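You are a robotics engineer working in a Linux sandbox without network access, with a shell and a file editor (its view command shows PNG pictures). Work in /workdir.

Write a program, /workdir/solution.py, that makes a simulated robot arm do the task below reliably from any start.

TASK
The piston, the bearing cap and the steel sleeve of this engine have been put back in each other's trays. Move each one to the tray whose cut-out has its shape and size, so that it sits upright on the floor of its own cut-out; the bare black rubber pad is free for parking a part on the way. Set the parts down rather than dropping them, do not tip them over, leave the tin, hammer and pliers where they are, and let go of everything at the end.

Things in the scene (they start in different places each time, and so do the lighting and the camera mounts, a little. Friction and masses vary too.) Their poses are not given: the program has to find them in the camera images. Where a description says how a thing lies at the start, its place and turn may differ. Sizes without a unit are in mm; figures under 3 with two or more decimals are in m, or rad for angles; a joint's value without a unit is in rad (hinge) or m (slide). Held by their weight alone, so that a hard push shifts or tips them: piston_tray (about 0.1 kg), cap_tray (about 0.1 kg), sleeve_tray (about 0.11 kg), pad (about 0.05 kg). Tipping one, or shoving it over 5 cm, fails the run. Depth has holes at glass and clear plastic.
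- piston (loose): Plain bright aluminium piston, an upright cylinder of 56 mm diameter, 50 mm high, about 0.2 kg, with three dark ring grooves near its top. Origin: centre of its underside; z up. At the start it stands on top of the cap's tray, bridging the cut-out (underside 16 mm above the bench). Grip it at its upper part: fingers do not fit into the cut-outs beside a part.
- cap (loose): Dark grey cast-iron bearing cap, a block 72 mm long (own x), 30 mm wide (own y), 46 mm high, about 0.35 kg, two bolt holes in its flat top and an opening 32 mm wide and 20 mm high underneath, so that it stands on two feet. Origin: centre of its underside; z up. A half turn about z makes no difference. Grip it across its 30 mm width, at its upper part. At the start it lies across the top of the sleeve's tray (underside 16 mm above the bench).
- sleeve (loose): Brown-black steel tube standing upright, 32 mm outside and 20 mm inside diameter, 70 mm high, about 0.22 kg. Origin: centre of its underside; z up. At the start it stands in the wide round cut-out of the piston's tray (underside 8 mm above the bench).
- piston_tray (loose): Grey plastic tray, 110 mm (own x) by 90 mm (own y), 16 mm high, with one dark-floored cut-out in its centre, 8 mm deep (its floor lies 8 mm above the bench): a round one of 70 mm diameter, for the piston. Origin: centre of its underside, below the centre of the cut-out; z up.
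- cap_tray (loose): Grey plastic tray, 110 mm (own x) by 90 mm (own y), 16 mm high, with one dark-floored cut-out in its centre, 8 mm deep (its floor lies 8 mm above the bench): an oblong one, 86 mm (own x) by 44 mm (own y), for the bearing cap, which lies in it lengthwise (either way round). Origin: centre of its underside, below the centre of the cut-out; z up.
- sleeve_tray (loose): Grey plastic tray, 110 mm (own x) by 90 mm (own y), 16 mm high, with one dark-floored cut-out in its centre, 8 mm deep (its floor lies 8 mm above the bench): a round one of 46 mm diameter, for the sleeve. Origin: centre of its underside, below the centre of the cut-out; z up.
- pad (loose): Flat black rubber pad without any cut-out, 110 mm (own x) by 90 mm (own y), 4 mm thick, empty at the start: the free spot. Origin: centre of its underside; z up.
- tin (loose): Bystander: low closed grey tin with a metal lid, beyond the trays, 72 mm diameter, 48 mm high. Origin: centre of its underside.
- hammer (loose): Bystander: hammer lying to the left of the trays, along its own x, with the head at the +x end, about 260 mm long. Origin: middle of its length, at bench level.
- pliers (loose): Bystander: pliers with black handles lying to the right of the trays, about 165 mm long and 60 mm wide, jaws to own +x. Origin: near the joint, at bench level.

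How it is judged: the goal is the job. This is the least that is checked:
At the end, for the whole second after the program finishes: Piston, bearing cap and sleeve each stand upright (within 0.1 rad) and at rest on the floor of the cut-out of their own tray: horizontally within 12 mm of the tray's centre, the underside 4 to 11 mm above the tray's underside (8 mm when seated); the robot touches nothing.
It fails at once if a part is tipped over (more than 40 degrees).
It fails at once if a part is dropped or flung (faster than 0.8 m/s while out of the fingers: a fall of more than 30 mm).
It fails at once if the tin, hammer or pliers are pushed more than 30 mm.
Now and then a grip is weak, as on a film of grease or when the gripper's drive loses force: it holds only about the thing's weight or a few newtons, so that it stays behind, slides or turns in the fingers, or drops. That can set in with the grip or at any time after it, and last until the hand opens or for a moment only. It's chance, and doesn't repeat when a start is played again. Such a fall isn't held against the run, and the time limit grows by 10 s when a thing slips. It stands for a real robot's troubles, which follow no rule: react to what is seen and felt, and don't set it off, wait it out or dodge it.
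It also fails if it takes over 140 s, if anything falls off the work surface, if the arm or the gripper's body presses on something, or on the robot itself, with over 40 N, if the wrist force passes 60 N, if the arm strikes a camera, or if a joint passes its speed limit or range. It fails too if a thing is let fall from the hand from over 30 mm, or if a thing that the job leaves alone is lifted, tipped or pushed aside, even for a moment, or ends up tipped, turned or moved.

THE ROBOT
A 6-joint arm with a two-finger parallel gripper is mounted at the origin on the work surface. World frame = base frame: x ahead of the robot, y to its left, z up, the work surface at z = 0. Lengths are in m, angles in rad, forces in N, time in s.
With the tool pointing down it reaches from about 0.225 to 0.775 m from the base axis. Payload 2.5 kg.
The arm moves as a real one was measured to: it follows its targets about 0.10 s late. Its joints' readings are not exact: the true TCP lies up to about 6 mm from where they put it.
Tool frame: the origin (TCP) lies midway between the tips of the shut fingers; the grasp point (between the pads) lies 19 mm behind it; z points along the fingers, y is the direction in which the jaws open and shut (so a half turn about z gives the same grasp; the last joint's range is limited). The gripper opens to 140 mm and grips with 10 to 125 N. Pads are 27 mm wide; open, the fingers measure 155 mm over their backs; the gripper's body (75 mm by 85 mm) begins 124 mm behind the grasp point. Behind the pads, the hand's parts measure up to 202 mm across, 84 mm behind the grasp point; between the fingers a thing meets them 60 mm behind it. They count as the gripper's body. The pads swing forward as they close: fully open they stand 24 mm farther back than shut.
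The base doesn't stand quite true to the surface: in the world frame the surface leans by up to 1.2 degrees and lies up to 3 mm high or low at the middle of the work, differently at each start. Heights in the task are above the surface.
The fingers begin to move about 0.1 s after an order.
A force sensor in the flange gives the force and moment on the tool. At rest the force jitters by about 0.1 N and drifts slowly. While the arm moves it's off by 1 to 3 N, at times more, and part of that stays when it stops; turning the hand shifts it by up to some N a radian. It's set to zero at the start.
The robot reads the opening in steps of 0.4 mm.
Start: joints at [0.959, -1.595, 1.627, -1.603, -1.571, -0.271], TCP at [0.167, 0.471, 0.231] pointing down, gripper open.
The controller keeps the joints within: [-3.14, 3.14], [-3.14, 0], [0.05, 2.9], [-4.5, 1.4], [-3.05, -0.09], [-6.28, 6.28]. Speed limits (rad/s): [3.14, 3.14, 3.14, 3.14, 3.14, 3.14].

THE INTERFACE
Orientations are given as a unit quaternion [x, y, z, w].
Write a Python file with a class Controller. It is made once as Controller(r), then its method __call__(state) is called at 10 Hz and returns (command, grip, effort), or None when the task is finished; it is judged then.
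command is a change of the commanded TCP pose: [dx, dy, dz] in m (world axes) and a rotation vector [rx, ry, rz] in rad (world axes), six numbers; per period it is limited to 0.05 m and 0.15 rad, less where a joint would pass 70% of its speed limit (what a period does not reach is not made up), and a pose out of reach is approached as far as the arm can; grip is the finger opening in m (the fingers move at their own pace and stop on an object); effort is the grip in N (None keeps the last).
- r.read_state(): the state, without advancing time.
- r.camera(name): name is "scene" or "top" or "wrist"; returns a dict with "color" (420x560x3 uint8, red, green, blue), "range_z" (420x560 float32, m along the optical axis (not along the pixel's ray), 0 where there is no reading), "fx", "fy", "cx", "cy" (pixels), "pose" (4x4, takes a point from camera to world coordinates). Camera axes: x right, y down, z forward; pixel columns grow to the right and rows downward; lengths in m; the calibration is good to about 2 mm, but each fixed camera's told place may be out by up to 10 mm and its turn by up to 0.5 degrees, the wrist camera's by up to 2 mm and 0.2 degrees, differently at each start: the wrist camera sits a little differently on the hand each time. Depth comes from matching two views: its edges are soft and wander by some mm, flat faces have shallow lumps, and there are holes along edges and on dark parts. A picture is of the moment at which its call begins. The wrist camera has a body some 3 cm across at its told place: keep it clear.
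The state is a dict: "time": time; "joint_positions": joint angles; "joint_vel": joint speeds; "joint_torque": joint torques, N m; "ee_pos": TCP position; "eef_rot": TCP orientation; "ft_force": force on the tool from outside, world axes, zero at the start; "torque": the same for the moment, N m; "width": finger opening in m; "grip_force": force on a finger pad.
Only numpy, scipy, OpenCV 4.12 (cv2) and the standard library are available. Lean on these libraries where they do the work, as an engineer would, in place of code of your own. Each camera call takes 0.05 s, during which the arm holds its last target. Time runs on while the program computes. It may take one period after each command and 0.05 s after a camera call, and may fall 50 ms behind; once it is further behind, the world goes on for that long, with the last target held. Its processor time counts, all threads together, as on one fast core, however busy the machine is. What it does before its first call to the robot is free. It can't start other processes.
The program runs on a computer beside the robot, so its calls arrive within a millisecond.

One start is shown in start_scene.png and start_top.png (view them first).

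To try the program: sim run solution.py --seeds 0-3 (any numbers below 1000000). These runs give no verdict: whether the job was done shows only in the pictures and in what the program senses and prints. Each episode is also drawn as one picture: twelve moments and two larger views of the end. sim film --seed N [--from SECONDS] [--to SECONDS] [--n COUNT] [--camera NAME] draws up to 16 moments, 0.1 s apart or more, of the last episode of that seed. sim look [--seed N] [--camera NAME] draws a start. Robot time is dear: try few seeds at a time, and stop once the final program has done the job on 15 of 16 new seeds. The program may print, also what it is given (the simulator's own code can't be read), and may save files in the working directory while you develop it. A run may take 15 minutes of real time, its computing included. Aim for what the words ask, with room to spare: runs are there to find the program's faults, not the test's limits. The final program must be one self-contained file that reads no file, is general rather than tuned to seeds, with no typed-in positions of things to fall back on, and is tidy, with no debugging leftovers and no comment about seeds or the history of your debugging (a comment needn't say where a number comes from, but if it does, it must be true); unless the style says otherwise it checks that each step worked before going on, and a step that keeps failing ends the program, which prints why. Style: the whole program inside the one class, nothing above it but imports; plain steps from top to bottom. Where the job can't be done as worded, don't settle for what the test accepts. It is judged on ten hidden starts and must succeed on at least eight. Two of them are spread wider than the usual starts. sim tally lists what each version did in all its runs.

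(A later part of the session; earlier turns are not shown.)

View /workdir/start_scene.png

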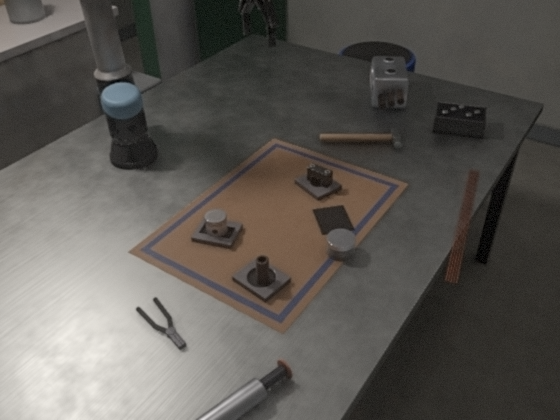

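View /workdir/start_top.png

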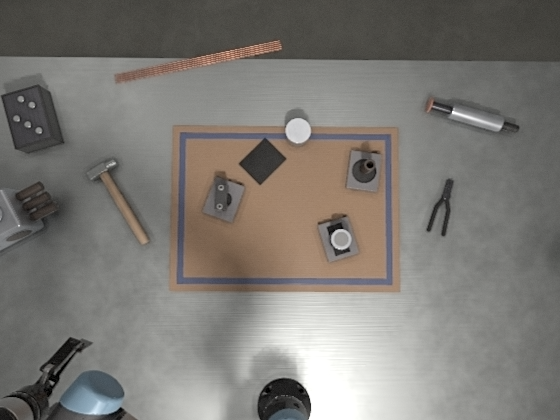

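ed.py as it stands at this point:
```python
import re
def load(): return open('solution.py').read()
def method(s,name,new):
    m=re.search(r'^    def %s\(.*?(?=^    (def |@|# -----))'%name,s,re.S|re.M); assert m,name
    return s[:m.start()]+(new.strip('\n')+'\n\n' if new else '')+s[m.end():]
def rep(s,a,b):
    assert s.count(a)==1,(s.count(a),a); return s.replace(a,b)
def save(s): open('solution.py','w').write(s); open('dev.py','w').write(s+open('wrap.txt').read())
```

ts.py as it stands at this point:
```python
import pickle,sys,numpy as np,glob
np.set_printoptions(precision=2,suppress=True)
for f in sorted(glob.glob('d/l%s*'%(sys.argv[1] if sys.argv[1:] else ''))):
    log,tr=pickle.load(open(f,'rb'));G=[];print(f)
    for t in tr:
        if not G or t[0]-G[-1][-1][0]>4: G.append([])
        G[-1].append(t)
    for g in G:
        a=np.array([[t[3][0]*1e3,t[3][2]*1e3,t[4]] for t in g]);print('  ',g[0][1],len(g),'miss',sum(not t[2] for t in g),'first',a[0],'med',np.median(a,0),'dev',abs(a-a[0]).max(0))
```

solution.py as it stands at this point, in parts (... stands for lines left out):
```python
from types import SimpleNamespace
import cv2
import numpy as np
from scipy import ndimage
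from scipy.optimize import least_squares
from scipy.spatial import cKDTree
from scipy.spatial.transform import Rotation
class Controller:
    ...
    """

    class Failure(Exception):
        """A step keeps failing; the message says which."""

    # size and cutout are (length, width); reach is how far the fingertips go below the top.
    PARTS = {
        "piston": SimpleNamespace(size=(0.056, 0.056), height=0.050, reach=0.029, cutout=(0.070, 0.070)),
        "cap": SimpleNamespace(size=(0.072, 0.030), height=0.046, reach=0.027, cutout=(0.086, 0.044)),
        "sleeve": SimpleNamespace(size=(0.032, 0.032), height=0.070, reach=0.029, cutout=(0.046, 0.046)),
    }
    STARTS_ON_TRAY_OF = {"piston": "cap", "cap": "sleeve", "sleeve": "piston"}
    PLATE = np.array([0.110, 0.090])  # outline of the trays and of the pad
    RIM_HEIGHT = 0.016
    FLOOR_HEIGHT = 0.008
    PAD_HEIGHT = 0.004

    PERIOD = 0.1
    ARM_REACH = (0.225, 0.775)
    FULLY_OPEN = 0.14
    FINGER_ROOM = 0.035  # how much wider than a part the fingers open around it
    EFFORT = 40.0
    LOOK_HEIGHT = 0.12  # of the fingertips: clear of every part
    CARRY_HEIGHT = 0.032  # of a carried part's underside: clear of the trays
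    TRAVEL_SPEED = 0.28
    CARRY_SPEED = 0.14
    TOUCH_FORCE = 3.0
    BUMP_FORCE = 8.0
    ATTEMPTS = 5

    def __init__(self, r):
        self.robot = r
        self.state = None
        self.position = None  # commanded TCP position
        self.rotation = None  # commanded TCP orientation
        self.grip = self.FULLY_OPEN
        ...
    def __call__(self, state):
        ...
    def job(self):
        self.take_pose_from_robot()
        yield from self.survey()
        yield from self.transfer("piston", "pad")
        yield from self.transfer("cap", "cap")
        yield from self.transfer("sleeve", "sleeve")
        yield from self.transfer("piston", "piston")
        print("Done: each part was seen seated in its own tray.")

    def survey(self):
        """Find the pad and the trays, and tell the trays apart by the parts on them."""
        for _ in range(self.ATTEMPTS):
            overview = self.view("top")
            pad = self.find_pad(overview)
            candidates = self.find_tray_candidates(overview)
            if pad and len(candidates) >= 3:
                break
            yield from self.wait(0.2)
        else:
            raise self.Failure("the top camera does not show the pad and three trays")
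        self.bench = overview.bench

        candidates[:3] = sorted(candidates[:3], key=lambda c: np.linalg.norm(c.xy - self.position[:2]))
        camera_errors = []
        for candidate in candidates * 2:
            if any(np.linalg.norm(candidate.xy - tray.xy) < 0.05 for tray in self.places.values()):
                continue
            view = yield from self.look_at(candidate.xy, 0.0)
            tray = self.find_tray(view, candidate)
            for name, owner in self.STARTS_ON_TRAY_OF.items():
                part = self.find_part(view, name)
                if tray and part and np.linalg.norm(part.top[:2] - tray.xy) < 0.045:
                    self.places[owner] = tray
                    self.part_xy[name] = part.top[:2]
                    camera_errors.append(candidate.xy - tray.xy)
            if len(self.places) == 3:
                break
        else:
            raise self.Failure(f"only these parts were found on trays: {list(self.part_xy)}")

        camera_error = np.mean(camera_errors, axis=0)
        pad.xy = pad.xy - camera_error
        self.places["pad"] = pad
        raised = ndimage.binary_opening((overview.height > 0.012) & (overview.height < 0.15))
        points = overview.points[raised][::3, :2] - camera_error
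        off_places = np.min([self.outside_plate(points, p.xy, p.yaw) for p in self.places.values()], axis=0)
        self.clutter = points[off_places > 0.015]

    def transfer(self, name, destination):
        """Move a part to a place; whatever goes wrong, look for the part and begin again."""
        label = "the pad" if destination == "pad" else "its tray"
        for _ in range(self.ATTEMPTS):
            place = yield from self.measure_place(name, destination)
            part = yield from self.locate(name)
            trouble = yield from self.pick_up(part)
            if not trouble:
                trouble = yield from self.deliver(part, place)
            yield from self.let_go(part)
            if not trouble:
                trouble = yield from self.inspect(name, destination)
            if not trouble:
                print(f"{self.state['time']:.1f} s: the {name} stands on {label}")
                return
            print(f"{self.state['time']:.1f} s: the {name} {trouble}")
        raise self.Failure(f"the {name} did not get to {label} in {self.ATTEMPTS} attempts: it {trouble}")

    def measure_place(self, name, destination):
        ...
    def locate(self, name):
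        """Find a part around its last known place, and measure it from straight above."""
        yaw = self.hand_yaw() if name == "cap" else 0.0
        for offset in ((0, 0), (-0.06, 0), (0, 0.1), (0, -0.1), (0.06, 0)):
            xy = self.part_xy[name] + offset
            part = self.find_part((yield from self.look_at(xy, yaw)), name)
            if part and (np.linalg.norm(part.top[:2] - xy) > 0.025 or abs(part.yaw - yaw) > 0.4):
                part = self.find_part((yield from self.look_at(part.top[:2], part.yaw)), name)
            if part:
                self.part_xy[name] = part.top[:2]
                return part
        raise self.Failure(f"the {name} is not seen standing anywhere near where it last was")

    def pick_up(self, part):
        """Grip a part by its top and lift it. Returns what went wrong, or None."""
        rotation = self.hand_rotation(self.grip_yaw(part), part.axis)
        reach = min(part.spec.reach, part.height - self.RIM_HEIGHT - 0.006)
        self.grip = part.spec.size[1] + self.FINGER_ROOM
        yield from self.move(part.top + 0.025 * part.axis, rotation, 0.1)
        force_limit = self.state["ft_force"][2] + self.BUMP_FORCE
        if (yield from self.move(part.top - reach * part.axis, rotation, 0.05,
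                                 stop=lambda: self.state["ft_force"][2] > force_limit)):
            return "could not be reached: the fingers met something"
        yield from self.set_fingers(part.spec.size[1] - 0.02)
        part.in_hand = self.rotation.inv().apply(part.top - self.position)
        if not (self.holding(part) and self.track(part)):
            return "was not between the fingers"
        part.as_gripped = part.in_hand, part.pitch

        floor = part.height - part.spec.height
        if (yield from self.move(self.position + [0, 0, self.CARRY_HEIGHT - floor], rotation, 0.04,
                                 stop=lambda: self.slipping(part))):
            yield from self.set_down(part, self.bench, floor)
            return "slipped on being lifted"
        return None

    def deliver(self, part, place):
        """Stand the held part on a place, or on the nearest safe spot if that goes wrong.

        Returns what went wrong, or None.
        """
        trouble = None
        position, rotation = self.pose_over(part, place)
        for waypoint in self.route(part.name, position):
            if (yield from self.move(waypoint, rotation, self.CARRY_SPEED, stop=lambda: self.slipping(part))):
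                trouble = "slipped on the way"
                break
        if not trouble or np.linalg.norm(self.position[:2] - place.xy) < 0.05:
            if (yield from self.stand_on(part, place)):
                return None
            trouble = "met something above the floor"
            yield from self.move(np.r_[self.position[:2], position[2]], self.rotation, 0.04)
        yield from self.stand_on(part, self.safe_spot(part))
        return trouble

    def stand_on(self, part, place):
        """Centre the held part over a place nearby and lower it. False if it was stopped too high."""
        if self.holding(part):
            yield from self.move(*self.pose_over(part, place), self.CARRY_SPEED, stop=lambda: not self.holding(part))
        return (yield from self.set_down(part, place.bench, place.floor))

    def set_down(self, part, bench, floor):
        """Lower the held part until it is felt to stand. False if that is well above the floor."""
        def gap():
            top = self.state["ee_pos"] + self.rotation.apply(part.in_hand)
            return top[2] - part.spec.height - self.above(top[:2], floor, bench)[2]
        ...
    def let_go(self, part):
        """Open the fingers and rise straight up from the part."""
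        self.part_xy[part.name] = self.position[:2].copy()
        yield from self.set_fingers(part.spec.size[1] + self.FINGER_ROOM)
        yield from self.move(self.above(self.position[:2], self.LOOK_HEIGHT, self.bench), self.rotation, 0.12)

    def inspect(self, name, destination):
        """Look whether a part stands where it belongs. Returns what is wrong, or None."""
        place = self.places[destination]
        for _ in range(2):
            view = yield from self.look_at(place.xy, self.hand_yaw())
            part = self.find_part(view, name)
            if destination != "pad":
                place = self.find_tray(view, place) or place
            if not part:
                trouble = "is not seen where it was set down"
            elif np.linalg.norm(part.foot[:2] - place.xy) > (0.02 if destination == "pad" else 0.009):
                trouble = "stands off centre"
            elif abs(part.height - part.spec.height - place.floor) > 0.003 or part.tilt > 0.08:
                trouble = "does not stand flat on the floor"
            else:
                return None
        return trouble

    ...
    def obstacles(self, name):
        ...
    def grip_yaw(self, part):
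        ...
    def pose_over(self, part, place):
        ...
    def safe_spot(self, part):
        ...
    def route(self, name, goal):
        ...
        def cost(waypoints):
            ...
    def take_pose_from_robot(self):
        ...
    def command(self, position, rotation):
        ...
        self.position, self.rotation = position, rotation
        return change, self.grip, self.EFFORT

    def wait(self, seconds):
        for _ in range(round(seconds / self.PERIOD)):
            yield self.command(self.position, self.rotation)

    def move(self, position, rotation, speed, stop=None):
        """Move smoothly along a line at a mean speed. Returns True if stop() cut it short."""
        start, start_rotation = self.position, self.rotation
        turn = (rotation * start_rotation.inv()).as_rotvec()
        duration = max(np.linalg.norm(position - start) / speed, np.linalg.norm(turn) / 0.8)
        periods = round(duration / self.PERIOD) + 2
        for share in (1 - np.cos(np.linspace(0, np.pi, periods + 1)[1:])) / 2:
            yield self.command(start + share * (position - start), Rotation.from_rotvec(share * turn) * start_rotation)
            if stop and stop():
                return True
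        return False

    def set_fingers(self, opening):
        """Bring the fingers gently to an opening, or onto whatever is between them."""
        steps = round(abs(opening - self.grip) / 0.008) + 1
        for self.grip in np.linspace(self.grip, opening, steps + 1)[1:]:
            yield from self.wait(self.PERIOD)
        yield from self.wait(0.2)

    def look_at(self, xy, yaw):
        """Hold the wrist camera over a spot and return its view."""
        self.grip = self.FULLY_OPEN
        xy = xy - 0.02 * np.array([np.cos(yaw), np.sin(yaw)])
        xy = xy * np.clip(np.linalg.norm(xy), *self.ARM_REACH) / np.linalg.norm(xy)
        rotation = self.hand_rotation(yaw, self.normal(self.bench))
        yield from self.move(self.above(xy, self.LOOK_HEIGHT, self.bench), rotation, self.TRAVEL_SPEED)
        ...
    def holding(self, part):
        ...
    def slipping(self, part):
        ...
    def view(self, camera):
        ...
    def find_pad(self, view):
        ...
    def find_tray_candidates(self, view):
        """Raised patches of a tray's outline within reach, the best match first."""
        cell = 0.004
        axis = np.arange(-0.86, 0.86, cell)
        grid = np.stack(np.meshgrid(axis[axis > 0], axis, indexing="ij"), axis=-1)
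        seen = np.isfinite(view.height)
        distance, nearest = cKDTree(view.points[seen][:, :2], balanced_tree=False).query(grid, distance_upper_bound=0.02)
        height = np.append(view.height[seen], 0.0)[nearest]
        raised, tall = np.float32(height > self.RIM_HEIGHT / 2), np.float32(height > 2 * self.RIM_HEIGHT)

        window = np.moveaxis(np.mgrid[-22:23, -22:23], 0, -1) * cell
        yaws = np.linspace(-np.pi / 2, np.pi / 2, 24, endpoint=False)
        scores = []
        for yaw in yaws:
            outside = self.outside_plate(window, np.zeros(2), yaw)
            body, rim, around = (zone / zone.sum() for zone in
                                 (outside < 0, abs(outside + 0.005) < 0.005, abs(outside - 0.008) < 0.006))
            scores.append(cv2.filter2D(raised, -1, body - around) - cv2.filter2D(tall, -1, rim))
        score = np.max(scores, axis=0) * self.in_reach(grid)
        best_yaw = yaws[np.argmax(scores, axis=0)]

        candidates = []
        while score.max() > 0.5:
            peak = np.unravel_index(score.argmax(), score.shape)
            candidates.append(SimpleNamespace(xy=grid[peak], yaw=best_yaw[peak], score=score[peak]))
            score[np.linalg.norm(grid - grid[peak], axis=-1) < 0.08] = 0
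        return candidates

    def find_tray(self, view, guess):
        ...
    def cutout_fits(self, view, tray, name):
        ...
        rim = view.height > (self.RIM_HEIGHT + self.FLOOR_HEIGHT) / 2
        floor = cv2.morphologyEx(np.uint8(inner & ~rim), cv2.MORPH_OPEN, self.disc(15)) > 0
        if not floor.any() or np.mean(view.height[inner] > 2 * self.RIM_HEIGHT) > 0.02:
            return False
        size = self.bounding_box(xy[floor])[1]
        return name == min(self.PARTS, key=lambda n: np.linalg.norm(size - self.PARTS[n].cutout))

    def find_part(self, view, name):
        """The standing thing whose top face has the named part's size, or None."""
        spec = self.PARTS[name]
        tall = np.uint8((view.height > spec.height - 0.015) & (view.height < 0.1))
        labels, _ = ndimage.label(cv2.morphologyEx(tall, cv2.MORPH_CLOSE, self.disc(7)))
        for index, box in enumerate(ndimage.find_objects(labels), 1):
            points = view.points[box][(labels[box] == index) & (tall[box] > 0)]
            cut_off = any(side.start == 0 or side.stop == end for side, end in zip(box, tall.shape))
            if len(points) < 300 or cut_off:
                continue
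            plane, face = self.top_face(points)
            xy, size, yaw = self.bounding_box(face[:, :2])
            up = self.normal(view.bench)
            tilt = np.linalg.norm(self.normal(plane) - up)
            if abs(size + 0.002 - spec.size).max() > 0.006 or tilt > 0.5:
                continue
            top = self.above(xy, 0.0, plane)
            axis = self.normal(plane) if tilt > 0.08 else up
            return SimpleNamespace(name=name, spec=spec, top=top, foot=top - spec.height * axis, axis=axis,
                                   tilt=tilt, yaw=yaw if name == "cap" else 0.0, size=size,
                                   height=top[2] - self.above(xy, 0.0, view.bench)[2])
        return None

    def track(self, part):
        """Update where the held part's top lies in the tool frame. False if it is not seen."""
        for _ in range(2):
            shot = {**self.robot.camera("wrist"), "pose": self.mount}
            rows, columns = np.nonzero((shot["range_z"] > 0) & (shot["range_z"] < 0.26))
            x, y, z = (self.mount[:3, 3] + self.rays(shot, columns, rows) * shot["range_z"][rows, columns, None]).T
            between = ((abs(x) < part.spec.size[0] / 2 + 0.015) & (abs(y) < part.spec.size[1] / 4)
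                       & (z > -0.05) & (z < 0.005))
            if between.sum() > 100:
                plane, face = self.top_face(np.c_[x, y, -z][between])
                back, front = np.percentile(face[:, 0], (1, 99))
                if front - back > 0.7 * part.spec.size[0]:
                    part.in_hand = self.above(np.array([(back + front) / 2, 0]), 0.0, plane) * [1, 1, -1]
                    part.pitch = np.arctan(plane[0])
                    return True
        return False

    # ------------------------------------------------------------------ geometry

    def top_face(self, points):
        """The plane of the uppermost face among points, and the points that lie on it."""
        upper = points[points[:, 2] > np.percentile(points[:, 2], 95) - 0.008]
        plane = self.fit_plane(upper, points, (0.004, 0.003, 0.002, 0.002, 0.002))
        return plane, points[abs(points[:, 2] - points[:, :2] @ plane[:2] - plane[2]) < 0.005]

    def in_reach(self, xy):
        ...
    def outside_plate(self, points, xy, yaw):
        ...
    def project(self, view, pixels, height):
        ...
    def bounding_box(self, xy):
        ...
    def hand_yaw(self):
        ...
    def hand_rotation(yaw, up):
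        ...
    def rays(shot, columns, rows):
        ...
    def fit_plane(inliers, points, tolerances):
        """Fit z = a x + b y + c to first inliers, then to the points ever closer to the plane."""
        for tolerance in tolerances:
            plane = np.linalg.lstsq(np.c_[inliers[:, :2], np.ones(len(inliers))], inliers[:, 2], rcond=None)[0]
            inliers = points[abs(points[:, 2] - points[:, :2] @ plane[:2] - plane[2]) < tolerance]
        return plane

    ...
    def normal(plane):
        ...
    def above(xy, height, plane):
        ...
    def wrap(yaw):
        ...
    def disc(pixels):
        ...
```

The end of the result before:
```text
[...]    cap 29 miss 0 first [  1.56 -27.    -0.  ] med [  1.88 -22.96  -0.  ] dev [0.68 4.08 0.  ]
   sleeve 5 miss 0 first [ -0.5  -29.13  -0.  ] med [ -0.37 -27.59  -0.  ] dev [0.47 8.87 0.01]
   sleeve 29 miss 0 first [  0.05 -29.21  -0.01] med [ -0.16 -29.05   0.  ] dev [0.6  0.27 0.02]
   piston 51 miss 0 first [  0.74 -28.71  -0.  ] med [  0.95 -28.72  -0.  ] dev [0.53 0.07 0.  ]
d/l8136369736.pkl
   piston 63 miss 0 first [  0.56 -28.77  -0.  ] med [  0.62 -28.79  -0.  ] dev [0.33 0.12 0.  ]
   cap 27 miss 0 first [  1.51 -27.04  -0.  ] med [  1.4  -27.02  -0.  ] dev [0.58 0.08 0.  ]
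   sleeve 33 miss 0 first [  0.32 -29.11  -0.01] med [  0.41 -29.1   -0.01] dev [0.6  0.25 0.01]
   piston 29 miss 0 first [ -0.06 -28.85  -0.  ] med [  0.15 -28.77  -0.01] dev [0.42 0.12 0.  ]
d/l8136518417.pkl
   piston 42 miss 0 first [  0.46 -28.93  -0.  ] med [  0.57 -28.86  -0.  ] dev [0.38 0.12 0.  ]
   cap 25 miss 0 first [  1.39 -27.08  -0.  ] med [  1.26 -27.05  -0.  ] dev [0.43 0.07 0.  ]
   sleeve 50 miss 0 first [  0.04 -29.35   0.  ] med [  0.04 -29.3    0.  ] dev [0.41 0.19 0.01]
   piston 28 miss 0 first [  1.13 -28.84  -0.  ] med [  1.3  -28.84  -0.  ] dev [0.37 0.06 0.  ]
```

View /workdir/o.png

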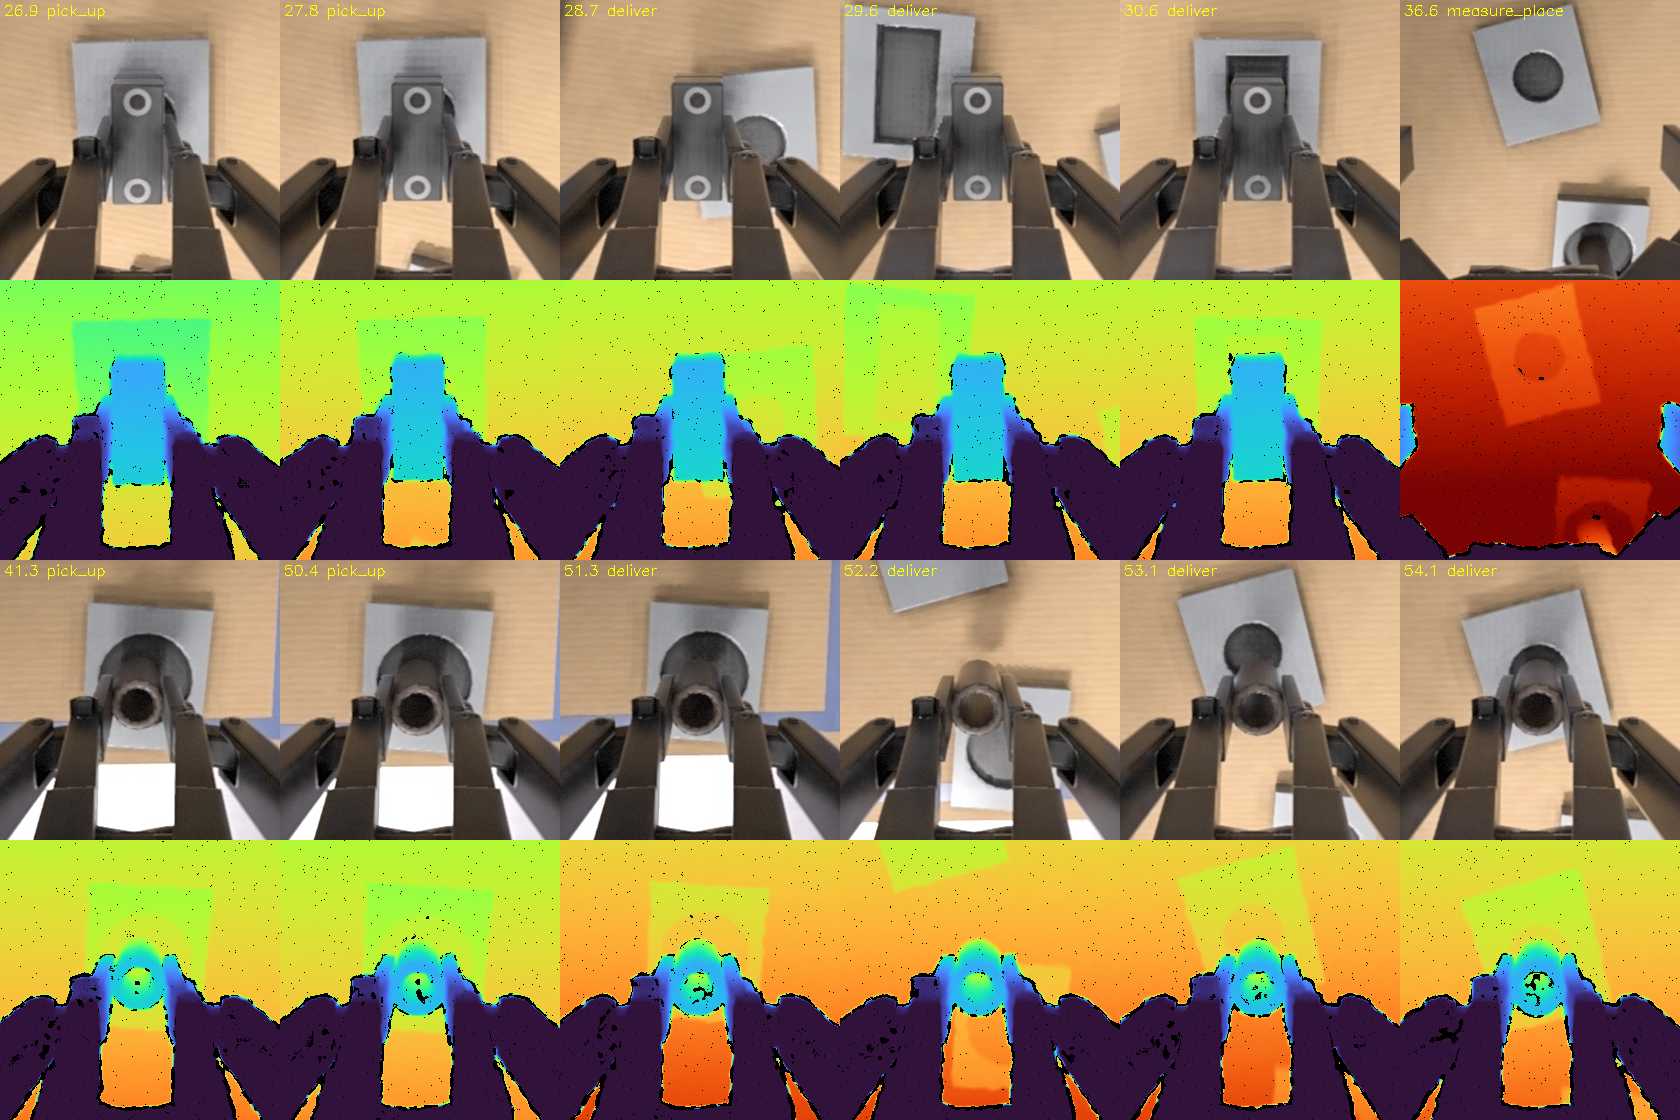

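```bash
cd /workdir; python3 - <<'E'
from ed import *
s=load()
s=rep(s,"height=0.050, reach=0.029","height=0.050, reach=0.036")
s=rep(s,"reach=0.027","reach=0.032")
s=rep(s,"height=0.070, reach=0.029","height=0.070, reach=0.046")
s=rep(s,"CARRY_HEIGHT = 0.032  # of a carried part's underside: clear of the trays","CARRY_HEIGHT = 0.025  # of a carried part's underside: clear of the trays, but with little to fall")
s=rep(s,"TRAVEL_SPEED = 0.28","TRAVEL_SPEED = 0.35")
s=rep(s,"""        print("Done""","""        for name in ("cap", "sleeve"):
            if (yield from self.inspect(name, name)):
                yield from self.transfer(name, name)
        print("Done""")
s=rep(s,"self.pick_up(part)","self.grasp(part)")
s=method(s,'pick_up','''
    def grasp(self, part):
        """Grip a part from above. Returns what went wrong, or None."""
        rotation = self.hand_rotation(self.grip_yaw(part), part.axis)
        part.reach = min(part.spec.reach, part.height - self.RIM_HEIGHT - 0.005 - 0.04 * part.tilt)
        self.grip = part.spec.size[1] + self.FINGER_ROOM
        yield from self.move(part.top + 0.02 * part.axis, rotation, 0.12)
        force_limit = self.state["ft_force"][2] + self.BUMP_FORCE
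        if (yield from self.move(part.top - part.reach * part.axis, rotation, 0.06,
                                 stop=lambda: self.state["ft_force"][2] > force_limit)):
            return "could not be reached: the fingers met something"
        yield from self.set_fingers(part.spec.size[1] - self.SQUEEZE)
        if not (self.holding(part) and self.track(part)):
            return "was not between the fingers"
        return None
''')
s=method(s,'deliver','''
    def deliver(self, part, place):
        """Stand the held part on a place, or on the nearest safe spot once something goes wrong.

        Returns what went wrong, or None.
        """
        origin = [self.spot(part.foot[:2], part.height - part.spec.height)] if part.tilt < self.UPRIGHT else []
        goal, trouble = place, None
        for _ in range(self.ATTEMPTS):
            if not (yield from self.carry(part, goal)):
                yield from self.wait(0.2)
                if not (self.holding(part) and self.track(part)):
                    return "slipped out of the fingers"
                needs_new_grip = trouble or self.grip_is_weak()
                goal, trouble = self.safe_spot(part, origin + [place]), "slipped in the fingers"
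                if np.linalg.norm(goal.xy - self.held_top(part)[:2]) > 0.004:
                    if needs_new_grip:
                        yield from self.regrip(part)
                    continue
            if (yield from self.set_down(part, goal)):
                return None if goal is place else trouble
            goal, trouble = self.safe_spot(part, origin), "met something above the floor"
        yield from self.set_down(part, self.spot(self.position[:2], 0.0))
        return trouble
''')
s=method(s,'stand_on','''
    def carry(self, part, place):
        """Lift the held part and bring it over a place, watching it. False if it slips."""
        in_hand, pitch = part.in_hand, part.pitch

        def slipping():
            if not self.holding(part) or self.grip_is_weak() or not self.track(part):
                return True
            return np.linalg.norm(part.in_hand - in_hand) > 0.004 or abs(part.pitch - pitch) > 0.12

        lifted = self.pose_over(part, self.held_top(part)[:2], self.hand_yaw(), self.bench)
        if (yield from self.move(*lifted, 0.04, stop=slipping)):
            return False
        position, rotation = self.pose_over(part, place.xy, place.yaw if part.name == "cap" else 0.0, place.bench)
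        for waypoint in self.route(part.name, position):
            if (yield from self.move(waypoint, rotation, self.CARRY_SPEED, stop=slipping)):
                return False
        centred = self.pose_over(part, place.xy, self.hand_yaw(), place.bench)
        return not (yield from self.move(*centred, self.CARRY_SPEED, stop=slipping))
''')
s=method(s,'set_down','''
    def set_down(self, part, place):
        """Lower the held part until it is felt to stand. False if that is well above the floor.

        A weak grip slides down the standing part without much force, so the way down is limited.
        """
        floor = self.above(place.xy, place.floor, place.bench)[2]
        lowest = floor + part.spec.height - part.reach - 0.004

        def gap():
            return self.held_top(part)[2] - part.spec.height - floor

        forces = []
        while self.holding(part) and self.position[2] > lowest:
            forces.append(self.state["ft_force"][2])
            if forces[-1] - np.median(forces[-10:]) > self.TOUCH_FORCE:
                yield self.command(np.r_[self.position[:2], self.state["ee_pos"][2]], self.rotation)
                self.track(part)
                return gap() < 0.005
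            step = np.interp(abs(gap()), (0.002, 0.004, 0.011, 0.02), (0.0005, 0.001, 0.001, 0.003))
            yield self.command(self.position - [0, 0, step], self.rotation)
        return True

    def regrip(self, part):
        """Rest the part on whatever is below, and grip it afresh before it can topple off an edge."""
        yield from self.set_down(part, self.spot(self.position[:2], self.FLOOR_HEIGHT))
        self.grip = part.spec.size[1] + 0.005
        yield from self.wait(0.1)
        self.grip = part.spec.size[1] - self.SQUEEZE
        yield from self.wait(0.4)
        self.track(part)
''')
s=rep(s,"    EFFORT = 40.0\n","    SQUEEZE = 0.02  # how much narrower than a part they are told to close\n    EFFORT = 40.0\n")
s=rep(s,"    ATTEMPTS = 5\n","    UPRIGHT = 0.08  # the most tilt, in rad, that counts as upright\n    ATTEMPTS = 5\n")
s=s.replace("tilt > 0.08","tilt > self.UPRIGHT")
s=method(s,'pose_over','''
    def pose_over(self, part, xy, yaw, bench):
        """The hand's pose that carries the part upright over xy, however it sits in the fingers."""
        pitch = part.pitch if abs(part.pitch) > 0.05 else 0.0
        rotation = self.hand_rotation(yaw, self.normal(bench)) * Rotation.from_rotvec([0, -pitch, 0])
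        top = self.above(xy, self.CARRY_HEIGHT + part.spec.height, bench)
        return top - rotation.apply(part.in_hand), rotation

    def spot(self, xy, floor):
        return SimpleNamespace(xy=xy, yaw=self.hand_yaw(), floor=floor, bench=self.bench)
''')
s=method(s,'safe_spot','''
    def safe_spot(self, part, places):
        """The nearest spot where the held part can stand: bare bench, or one of the given places."""
        here = self.held_top(part)[:2]
        grid = here + np.mgrid[-25:26, -25:26].reshape(2, -1).T * 0.01
        off_places = np.min([self.outside_plate(grid, p.xy, p.yaw) for p in self.places.values()], axis=0)
        free = grid[(off_places > part.spec.size[0] / 2 + 0.005) & self.in_reach(grid)
                    & (self.obstacles(part.name).query(grid)[0] > 0.055)]
        bare = self.spot(free[np.linalg.norm(free - here, axis=1).argmin()], 0.0)
        return min([bare, *places], key=lambda place: np.linalg.norm(place.xy - here))
''')
s=method(s,'move','''
    def move(self, position, rotation, speed, stop=None):
        """Move along a line, easing in and out. Halts and returns True as soon as stop() holds."""
        start, start_rotation = self.position, self.rotation
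        turn = (rotation * start_rotation.inv()).as_rotvec()
        duration = max(np.linalg.norm(position - start) / speed, np.linalg.norm(turn) / 0.9)
        ramp = np.arange(1, round(duration / self.PERIOD) + 3)
        paces = np.minimum(np.minimum(ramp, ramp[::-1]), 3)
        for share in np.cumsum(paces) / paces.sum():
            yield self.command(start + share * (position - start), Rotation.from_rotvec(share * turn) * start_rotation)
            if stop and stop():
                yield self.command(np.array(self.state["ee_pos"]), self.rotation)
                return True
        return False
''')
s=method(s,'set_fingers','''
    def set_fingers(self, opening):
        """Bring the fingers gently to an opening, or onto whatever is between them."""
        width = self.state["width"]
        for grip in np.linspace(width, opening, round(abs(opening - width) / 0.008) + 2)[1:]:
            self.grip = grip
            yield from self.wait(self.PERIOD)
        yield from self.wait(0.1)
''')
s=method(s,'slipping','''
    def grip_is_weak(self):
        return self.state["grip_force"] < 0.4 * self.EFFORT

    def held_top(self, part):
        return self.state["ee_pos"] + self.rotation.apply(part.in_hand)
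''')
s=method(s,'find_part','''
    def find_part(self, view, name, near):
        """Of the standing things whose top face has the named part's size, the nearest; or None."""
        spec = self.PARTS[name]
        up = self.normal(view.bench)
        tall = np.uint8((view.height > spec.height - 0.015) & (view.height < 0.1))
        labels, _ = ndimage.label(cv2.morphologyEx(tall, cv2.MORPH_CLOSE, self.disc(7)))
        matches = []
        for index, box in enumerate(ndimage.find_objects(labels), 1):
            points = view.points[box][(labels[box] == index) & (tall[box] > 0)]
            cut_off = any(side.start == 0 or side.stop == end for side, end in zip(box, tall.shape))
            if len(points) < 300 or cut_off:
                continue
            plane, face = self.top_face(points, 0.005)
            xy, size, yaw = self.bounding_box(face[:, :2])
            tilt = np.linalg.norm(self.normal(plane) - up)
            if tilt > 0.6 or abs(size + 0.002 - spec.size).max() > 0.006 + spec.size[0] * (1 - np.cos(tilt)):
                continue
            top = self.above(xy, 0.0, plane)
            axis = self.normal(plane) if tilt > self.UPRIGHT else up
            matches.append(SimpleNamespace(
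                name=name, spec=spec, top=top, foot=top - spec.height * axis, axis=axis, tilt=tilt,
                yaw=yaw if name == "cap" else 0.0, height=top[2] - self.above(xy, 0.0, view.bench)[2]))
        return min(matches, key=lambda part: np.linalg.norm(part.top[:2] - near), default=None)
''')
s=rep(s,"""self.find_part(view, name)
                if tray""","""self.find_part(view, name, candidate.xy)
                if tray""")
s=rep(s,"self.look_at(xy, yaw)), name)","self.look_at(xy, yaw)), name, xy)")
s=rep(s,"part.yaw)), name)","part.yaw)), name, part.top[:2])")
s=rep(s,"self.find_part(view, name)\n","self.find_part(view, name, place.xy)\n")
s=rep(s,"(z > -0.05)","(z > -0.068)")
s=rep(s,"[between])","[between], 0.0025)")
s=rep(s,"def top_face(self, points):","def top_face(self, points, tolerance):")
s=rep(s,"plane[2]) < 0.005]","plane[2]) < tolerance]")
s=rep(s,", score=score[peak])",")")
s=rep(s,"distance, nearest = cKD","_, nearest = cKD")
w=open('wrap.txt').read()
w=rep(w,"    def find_part(","""    def set_down(s,p,pl):
        o=yield from super().set_down(p,pl)
        print('    %.1f set_down'%s.state['time'],p.name,o,'floor %.0f gap %.1f'%(pl.floor*1e3,1e3*(s.held_top(p)[2]-p.spec.height-s.above(pl.xy,pl.floor,pl.bench)[2]))); return o
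    def carry(s,p,pl):
        o=yield from super().carry(p,pl)
        if not o: print('    %.1f SLIP'%s.state['time'],p.name,np.round(p.in_hand*1e3,1),round(p.pitch,2),s.state['width'],s.state['grip_force'])
        return o
    def route(s,*a):
        o=super().route(*a)
        if len(o)>2: print('    HIGH route')
        return o
    def find_part(""")
open('wrap.txt','w').write(w)
save(s)
E
mkdir -p old; mv d/[rl]* old/; sim run dev.py --seeds 10-13; python3 ts.py
```

```text
seed 10: ran (56.88 s, 0.48 s of it while the program computed)
  peaks (forces smoothed over 0.04 s; joint_speed as a share of its limit): {'wrist_N': 8.13, 'joint_speed': 0.37}
  printed:
        13.8 set_down piston True floor 4 gap -0.4
        inspect piston pad None off [-2.1  2.8] h 3.4 tilt 0.005 dyaw 0.000 trayshift 
    16.1 s: the piston stands on the pad
        25.6 set_down cap True floor 8 gap -0.4
        inspect cap cap None off [-2.7  2. ] h 7.2 tilt 0.005 dyaw 0.005 trayshift [-0.1  0.1]
    28.0 s: the cap stands on its tray
        38.5 set_down sleeve True floor 8 gap -1.2
        inspect sleeve sleeve None off [-1.1  1.8] h 6.4 tilt 0.007 dyaw 0.000 trayshift [-0.2  0. ]
    40.8 s: the sleeve stands on its tray
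        51.0 set_down piston True floor 8 gap -0.5
        inspect piston piston None off [-2.3  1.9] h 7.2 tilt 0.004 dyaw 0.000 trayshift [-0.2 -0. ]
    53.4 s: the piston stands on its tray
        inspect cap cap None off [-2.4  2.4] h 7.1 tilt 0.002 dyaw 0.012 trayshift [ 0.1 -0. ]
        inspect sleeve sleeve None off [-1.6  2.6] h 6.4 tilt 0.006 dyaw 0.000 trayshift [0.1 0.2]
    Done: each part was seen seated in its own tray.
    log 8434075113
seed 11: ran (74.08 s, 0.48 s of it while the program computed)
  peaks (forces smoothed over 0.04 s; joint_speed as a share of its limit): {'wrist_N': 10.3, 'joint_speed': 0.31}
  printed:
        18.9 set_down piston True floor 4 gap -1.2
        inspect piston pad None off [ 0.2 -1.9] h 3.2 tilt 0.008 dyaw 0.000 trayshift 
    21.3 s: the piston stands on the pad
        31.6 set_down cap True floor 8 gap -0.9
        inspect cap cap None off [-2.1 -1.1] h 7.0 tilt 0.004 dyaw 0.008 trayshift [ 0.1 -0.1]
    33.9 s: the cap stands on its tray
        51.7 set_down sleeve True floor 8 gap -1.7
        inspect sleeve sleeve None off [-1.1 -1.8] h 6.1 tilt 0.008 dyaw 0.000 trayshift [ 0.1 -0.3]
    54.1 s: the sleeve stands on its tray
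        67.6 set_down piston True floor 8 gap -0.6
        inspect piston piston None off [-0.2 -1.4] h 7.6 tilt 0.009 dyaw 0.000 trayshift [ 0.1 -0. ]
    69.9 s: the piston stands on its tray
        inspect cap cap None off [-1.7 -1.4] h 7.1 tilt 0.005 dyaw 0.019 trayshift [ 0.7 -0.8]
        inspect sleeve sleeve None off [-1.4 -2. ] h 6.1 tilt 0.006 dyaw 0.000 trayshift [ 0.1 -0.2]
    Done: each part was seen seated in its own tray.
    log 8434017420
seed 12: ran (67.89 s, 0.44 s of it while the program computed)
  peaks (forces smoothed over 0.04 s; joint_speed as a share of its limit): {'wrist_N': 8.04, 'joint_speed': 0.27}
  printed:
        15.5 set_down piston True floor 4 gap 0.4
        inspect piston pad None off [-1.2 -0.7] h 3.7 tilt 0.005 dyaw 0.000 trayshift 
    17.8 s: the piston stands on the pad
        33.5 set_down cap True floor 8 gap 0.7
        inspect cap cap None off [-1.5  0. ] h 7.7 tilt 0.003 dyaw 0.009 trayshift [0.5 0. ]
    35.9 s: the cap stands on its tray
        46.8 set_down sleeve True floor 8 gap -0.4
        inspect sleeve sleeve None off [ 0.9 -0.1] h 6.9 tilt 0.006 dyaw 0.000 trayshift [ 0.1 -0.2]
    48.9 s: the sleeve stands on its tray
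        60.4 set_down piston True floor 8 gap 0.3
        inspect piston piston None off [-0.6  0.1] h 7.7 tilt 0.001 dyaw 0.000 trayshift [-0.  -0.3]
    62.7 s: the piston stands on its tray
        inspect cap cap None off [-1.6  0.3] h 7.7 tilt 0.006 dyaw 0.021 trayshift [ 0.4 -0.2]
        inspect sleeve sleeve None off [ 0.8 -0.3] h 6.9 tilt 0.015 dyaw 0.000 trayshift [-0.3 -0.1]
    Done: each part was seen seated in its own tray.
    log 8434054135
seed 13: ran (73.88 s, 0.42 s of it while the program computed)
  peaks (forces smoothed over 0.04 s; joint_speed as a share of its limit): {'wrist_N': 10.45, 'joint_speed': 0.28}
  printed:
        17.1 set_down piston True floor 4 gap 0.0
        inspect piston pad None off [-2.1 -0.8] h 3.5 tilt 0.002 dyaw 0.000 trayshift 
    19.4 s: the piston stands on the pad
        33.1 set_down cap True floor 8 gap 0.5
        inspect cap cap None off [-2.4 -0.6] h 7.7 tilt 0.002 dyaw 0.010 trayshift [0.1 0.1]
    35.5 s: the cap stands on its tray
        50.5 set_down sleeve True floor 8 gap -0.5
        inspect sleeve sleeve None off [-1.1 -0.6] h 6.9 tilt 0.008 dyaw 0.000 trayshift [-0.1 -0.2]
    52.7 s: the sleeve stands on its tray
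        67.3 set_down piston True floor 8 gap 0.8
        inspect piston piston None off [-1.9 -1.9] h 8.0 tilt 0.006 dyaw 0.000 trayshift [0.1 0. ]
    69.6 s: the piston stands on its tray
        inspect cap cap None off [-1.7 -1.3] h 7.7 tilt 0.004 dyaw 0.000 trayshift [ 0.7 -0.2]
        inspect sleeve sleeve None off [-1.1 -0. ] h 6.7 tilt 0.007 dyaw 0.000 trayshift [ 0.1 -0.1]
    Done: each part was seen seated in its own tray.
    log 8434082630
seed 10 drawn, picture: /workdir/pics/film_24_10.png
seed 11 drawn, picture: /workdir/pics/film_24_11.png
seed 12 drawn, picture: /workdir/pics/film_24_12.png
seed 13 drawn, picture: /workdir/pics/film_24_13.png
4 run
d/l8434017420.pkl
   piston 40 miss 0 first [  1.04 -35.69  -0.  ] med [  0.98 -35.69  -0.  ] dev [0.46 0.22 0.  ]
   cap 22 miss 0 first [  1.56 -31.61  -0.  ] med [  1.73 -31.6   -0.  ] dev [0.47 0.06 0.  ]
   sleeve 66 miss 0 first [  1.06 -45.65   0.  ] med [  1.01 -45.6    0.  ] dev [0.46 0.21 0.01]
   piston 36 miss 0 first [  0.28 -31.13  -0.  ] med [  0.35 -31.13  -0.  ] dev [0.37 0.58 0.  ]
d/l8434054135.pkl
   piston 24 miss 0 first [  0.61 -36.47  -0.  ] med [  0.92 -36.43  -0.  ] dev [0.48 0.07 0.  ]
   cap 57 miss 0 first [  0.6  -32.49  -0.  ] med [  0.67 -32.53  -0.  ] dev [0.4  0.09 0.  ]
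   sleeve 23 miss 0 first [ -0.21 -46.66  -0.01] med [ -0.15 -46.55  -0.  ] dev [0.4  0.28 0.02]
   piston 33 miss 0 first [  0.08 -32.92  -0.  ] med [  0.05 -32.93  -0.  ] dev [0.34 0.06 0.  ]
d/l8434075113.pkl
   piston 20 miss 0 first [  0.96 -35.92  -0.01] med [  0.67 -35.88  -0.  ] dev [0.53 0.08 0.  ]
   cap 22 miss 0 first [  0.86 -32.12  -0.  ] med [  1.06 -32.13  -0.  ] dev [0.41 0.04 0.  ]
   sleeve 26 miss 0 first [  0.18 -46.28  -0.  ] med [  0.05 -46.2    0.  ] dev [0.55 0.17 0.01]
   piston 26 miss 0 first [  0.78 -31.99  -0.  ] med [  0.75 -31.96  -0.  ] dev [0.32 0.07 0.  ]
d/l8434082630.pkl
   piston 34 miss 0 first [  0.45 -36.26  -0.  ] med [  0.52 -36.23  -0.  ] dev [0.4  0.07 0.  ]
   cap 42 miss 0 first [  1.47 -32.34  -0.  ] med [  1.35 -32.35  -0.  ] dev [0.4  0.05 0.  ]
   sleeve 46 miss 0 first [ -0.13 -46.75   0.01] med [  0.11 -46.68   0.  ] dev [0.72 0.21 0.01]
   piston 45 miss 0 first [  0.58 -32.31  -0.01] med [  0.55 -32.32  -0.  ] dev [0.32 0.09 0.  ]
```

```bash
cd /workdir; cat > inj.txt <<'E'


_B2 = Controller
class Controller(_B2):
    _inj=None; _seen=None
    def deliver(s,p,pl):
        s._seen=s._seen or set(); k=(p.name,pl.floor)
        if k not in s._seen:
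            s._seen.add(k); g=np.random.default_rng(int(_t.time()*1e6)%2**31)
            T=np.linalg.norm(pl.xy-p.top[:2])/.093+1.3
            d=g.choice([g.uniform(.9,2.0),g.uniform(.5,T),T-g.uniform(0,.7)])
            s._inj=[s.state['time']+d,p.spec.size[1]]; print('    inject',p.name,'at %.1f (+%.1f of %.1f)'%(s._inj[0],d,T))
        return (yield from super().deliver(p,pl))
    def __call__(s,st):
        o=super().__call__(st)
        if o and s._inj:
            if o[1]>s._inj[1]: s._inj=None
            elif st['time']>s._inj[0]: o=(o[0],s._inj[1]-.0006,o[2])
        return o
E
cat dev.py inj.txt > inj.py; mv d/[rl]* old/; sim run inj.py --seeds 14-16
```

```text
seed 14: ran (95.97 s, 0.52 s of it while the program computed)
  peaks (forces smoothed over 0.04 s; joint_speed as a share of its limit): {'wrist_N': 12.78, 'joint_speed': 0.3}
  printed:
        inject piston at 11.0 (+1.9 of 2.9)
        11.4 SLIP piston [  0.8   0.  -36.3] -0.0 0.055566000000000004 0.0
        13.3 set_down piston True floor 8 gap -23.0
        17.6 set_down piston True floor 4 gap 0.3
        inspect piston pad None off [-1.2 -0.1] h 3.7 tilt 0.007 dyaw 0.000 trayshift 
    20.1 s: the piston stands on the pad
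        inject cap at 30.5 (+4.0 of 4.7)
        30.9 SLIP cap [  1.3   0.  -32.4] -0.0 0.029484000000000003 14.578130096197128
        31.9 set_down cap False floor 8 gap 9.1
        35.8 set_down cap True floor 8 gap 0.1
        inspect cap cap None off [-0.5 -0.5] h 7.4 tilt 0.001 dyaw 0.008 trayshift [ 0.2 -0.1]
    38.2 s: the cap stands on its tray
        inject sleeve at 45.8 (+2.4 of 3.4)
        46.2 SLIP sleeve [  1.1   0.  -46.6] 0.0 0.031374 10.541384741663933
        47.4 set_down sleeve False floor 8 gap 6.2
        52.1 set_down sleeve True floor 0 gap -1.6
    53.8 s: the sleeve slipped in the fingers
        62.4 set_down sleeve True floor 8 gap -0.3
        inspect sleeve sleeve None off [-0.3 -1.3] h 6.8 tilt 0.014 dyaw 0.000 trayshift [0.1 0.3]
    64.7 s: the sleeve stands on its tray
        inject piston at 74.1 (+4.3 of 4.5)
        74.6 SLIP piston [  1.4   0.  -32.6] -0.0 0.055566000000000004 0.43404163734521717
        75.1 set_down piston False floor 8 gap 5.3
        79.2 set_down piston True floor 0 gap 0.8
    80.9 s: the piston slipped in the fingers
        89.7 set_down piston True floor 8 gap 0.3
        inspect piston piston None off [-1.4 -1. ] h 7.6 tilt 0.001 dyaw 0.000 trayshift [-0.  -0.1]
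    92.0 s: the piston stands on its tray
        inspect cap cap None off [-0.5 -0.3] h 7.3 tilt 0.000 dyaw -0.007 trayshift [0.1 0.3]
        inspect sleeve sleeve None off [-0.6 -2. ] h 6.9 tilt 0.011 dyaw 0.000 trayshift [0.  0.4]
    Done: each part was seen seated in its own tray.
    log 8567235712
seed 15: ran (127.72 s, 0.47 s of it while the program computed)
  peaks (forces smoothed over 0.04 s; joint_speed as a share of its limit): {'wrist_N': 19.12, 'joint_speed': 0.37}
  printed:
        inject piston at 15.7 (+5.4 of 5.6)
        16.1 SLIP piston [  1.6   0.  -36. ] -0.0 0.055566000000000004 0.42538169771432877
        19.0 set_down piston True floor 0 gap -27.5
    20.7 s: the piston slipped in the fingers
        25.3 SLIP piston [  1.3   0.  -28.5] -0.0 0.054432 8.255685120821
        26.3 set_down piston True floor 0 gap -3.3
    28.1 s: the piston slipped in the fingers
        37.5 set_down piston True floor 4 gap -0.1
        inspect piston pad None off [-1.9  3.9] h 3.6 tilt 0.002 dyaw 0.000 trayshift 
    39.8 s: the piston stands on the pad
        inject cap at 47.6 (+0.5 of 6.1)
        48.1 SLIP cap [  1.1   0.  -32.1] -0.0 0.029484000000000003 13.853946179151535
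        49.2 set_down cap False floor 8 gap 7.7
        52.3 set_down cap True floor 16 gap 0.3
    54.0 s: the cap slipped in the fingers
        69.8 set_down cap True floor 8 gap -0.0
        inspect cap cap None off [-1.2  2.4] h 7.5 tilt 0.005 dyaw 0.010 trayshift [-0.2 -0.2]
    72.3 s: the cap stands on its tray
        inject sleeve at 80.1 (+1.7 of 4.9)
        80.6 SLIP sleeve [  0.3   0.  -46.3] 0.0 0.031374 0.06925213245267514
        83.2 set_down sleeve True floor 0 gap -29.8
    84.9 s: the sleeve slipped in the fingers
        97.3 set_down sleeve True floor 8 gap -0.9
        inspect sleeve sleeve None off [0.2 3.2] h 6.6 tilt 0.012 dyaw 0.000 trayshift [0. 0.]
    99.6 s: the sleeve stands on its tray
        inject piston at 107.0 (+2.1 of 4.1)
        107.4 SLIP piston [  0.6   0.  -32.1] -0.0 0.055566000000000004 0.44569716788828373
        109.9 set_down piston True floor 0 gap -27.5
    111.6 s: the piston slipped in the fingers
        121.2 set_down piston True floor 8 gap -0.1
        inspect piston piston None off [-1.5  2.6] h 7.5 tilt 0.006 dyaw 0.000 trayshift [0.2 0.1]
    123.5 s: the piston stands on its tray
        inspect cap cap None off [-1.9  2.9] h 7.5 tilt 0.009 dyaw -0.015 trayshift [-0.2 -0.1]
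        inspect sleeve sleeve None off [-0.6  3.5] h 6.7 tilt 0.010 dyaw 0.000 trayshift [0.1 0.1]
    Done: each part was seen seated in its own tray.
    log 8567184813
seed 16: ran (112.57 s, 0.47 s of it while the program computed)
  peaks (forces smoothed over 0.04 s; joint_speed as a share of its limit): {'wrist_N': 7.75, 'joint_speed': 0.36}
  printed:
        inject piston at 10.9 (+1.0 of 3.7)
        11.3 SLIP piston [  0.5   0.  -35.7] -0.0 0.055566000000000004 0.2557974401861429
        14.2 set_down piston True floor 8 gap -14.1
        17.4 set_down piston True floor 0 gap 8.6
    19.2 s: the piston slipped in the fingers
        29.1 set_down piston True floor 4 gap -0.5
        inspect piston pad None off [-2.2 -0.3] h 3.3 tilt 0.002 dyaw 0.000 trayshift 
    31.4 s: the piston stands on the pad
        inject cap at 38.8 (+1.6 of 6.1)
        39.2 SLIP cap [  1.1   0.  -32.1] -0.0 0.029484000000000003 13.73810961842537
        41.4 set_down cap True floor 0 gap 0.3
    43.1 s: the cap slipped in the fingers
        58.4 set_down cap True floor 8 gap -0.7
        inspect cap cap None off [-1.7 -0.6] h 7.3 tilt 0.009 dyaw -0.033 trayshift [-0.   0.1]
    60.7 s: the cap stands on its tray
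        inject sleeve at 68.4 (+1.7 of 4.7)
        68.9 SLIP sleeve [  0.1   0.  -46.2] 0.0 0.031374 6.076018670573831
        71.5 set_down sleeve True floor 8 gap -3.9
        76.5 set_down sleeve True floor 0 gap -2.1
    78.3 s: the sleeve slipped in the fingers
        90.0 set_down sleeve True floor 8 gap -1.3
        inspect sleeve sleeve None off [-1.  -1.2] h 6.5 tilt 0.013 dyaw 0.000 trayshift [-0.2  0.1]
    92.4 s: the sleeve stands on its tray
        inject piston at 99.8 (+2.3 of 3.1)
        100.3 SLIP piston [  1.3   0.  -32. ] -0.0 0.055566000000000004 0.4432637896388769
        103.3 set_down piston True floor 8 gap -13.3
        106.1 set_down piston True floor 8 gap 8.3
        inspect piston piston None off [-2.6  1. ] h 7.3 tilt 0.007 dyaw 0.000 trayshift [-0.   0.2]
    108.3 s: the piston stands on its tray
        inspect cap cap None off [-2.4  0.1] h 7.2 tilt 0.007 dyaw -0.036 trayshift [0.1 0.3]
        inspect sleeve sleeve None off [-0.9 -1.1] h 6.3 tilt 0.008 dyaw 0.000 trayshift [-0.1  0.1]
    Done: each part was seen seated in its own tray.
    log 8567185294
seed 14 drawn, picture: /workdir/pics/film_27_14.png
seed 15 drawn, picture: /workdir/pics/film_27_15.png
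seed 16 drawn, picture: /workdir/pics/film_27_16.png
3 run
```

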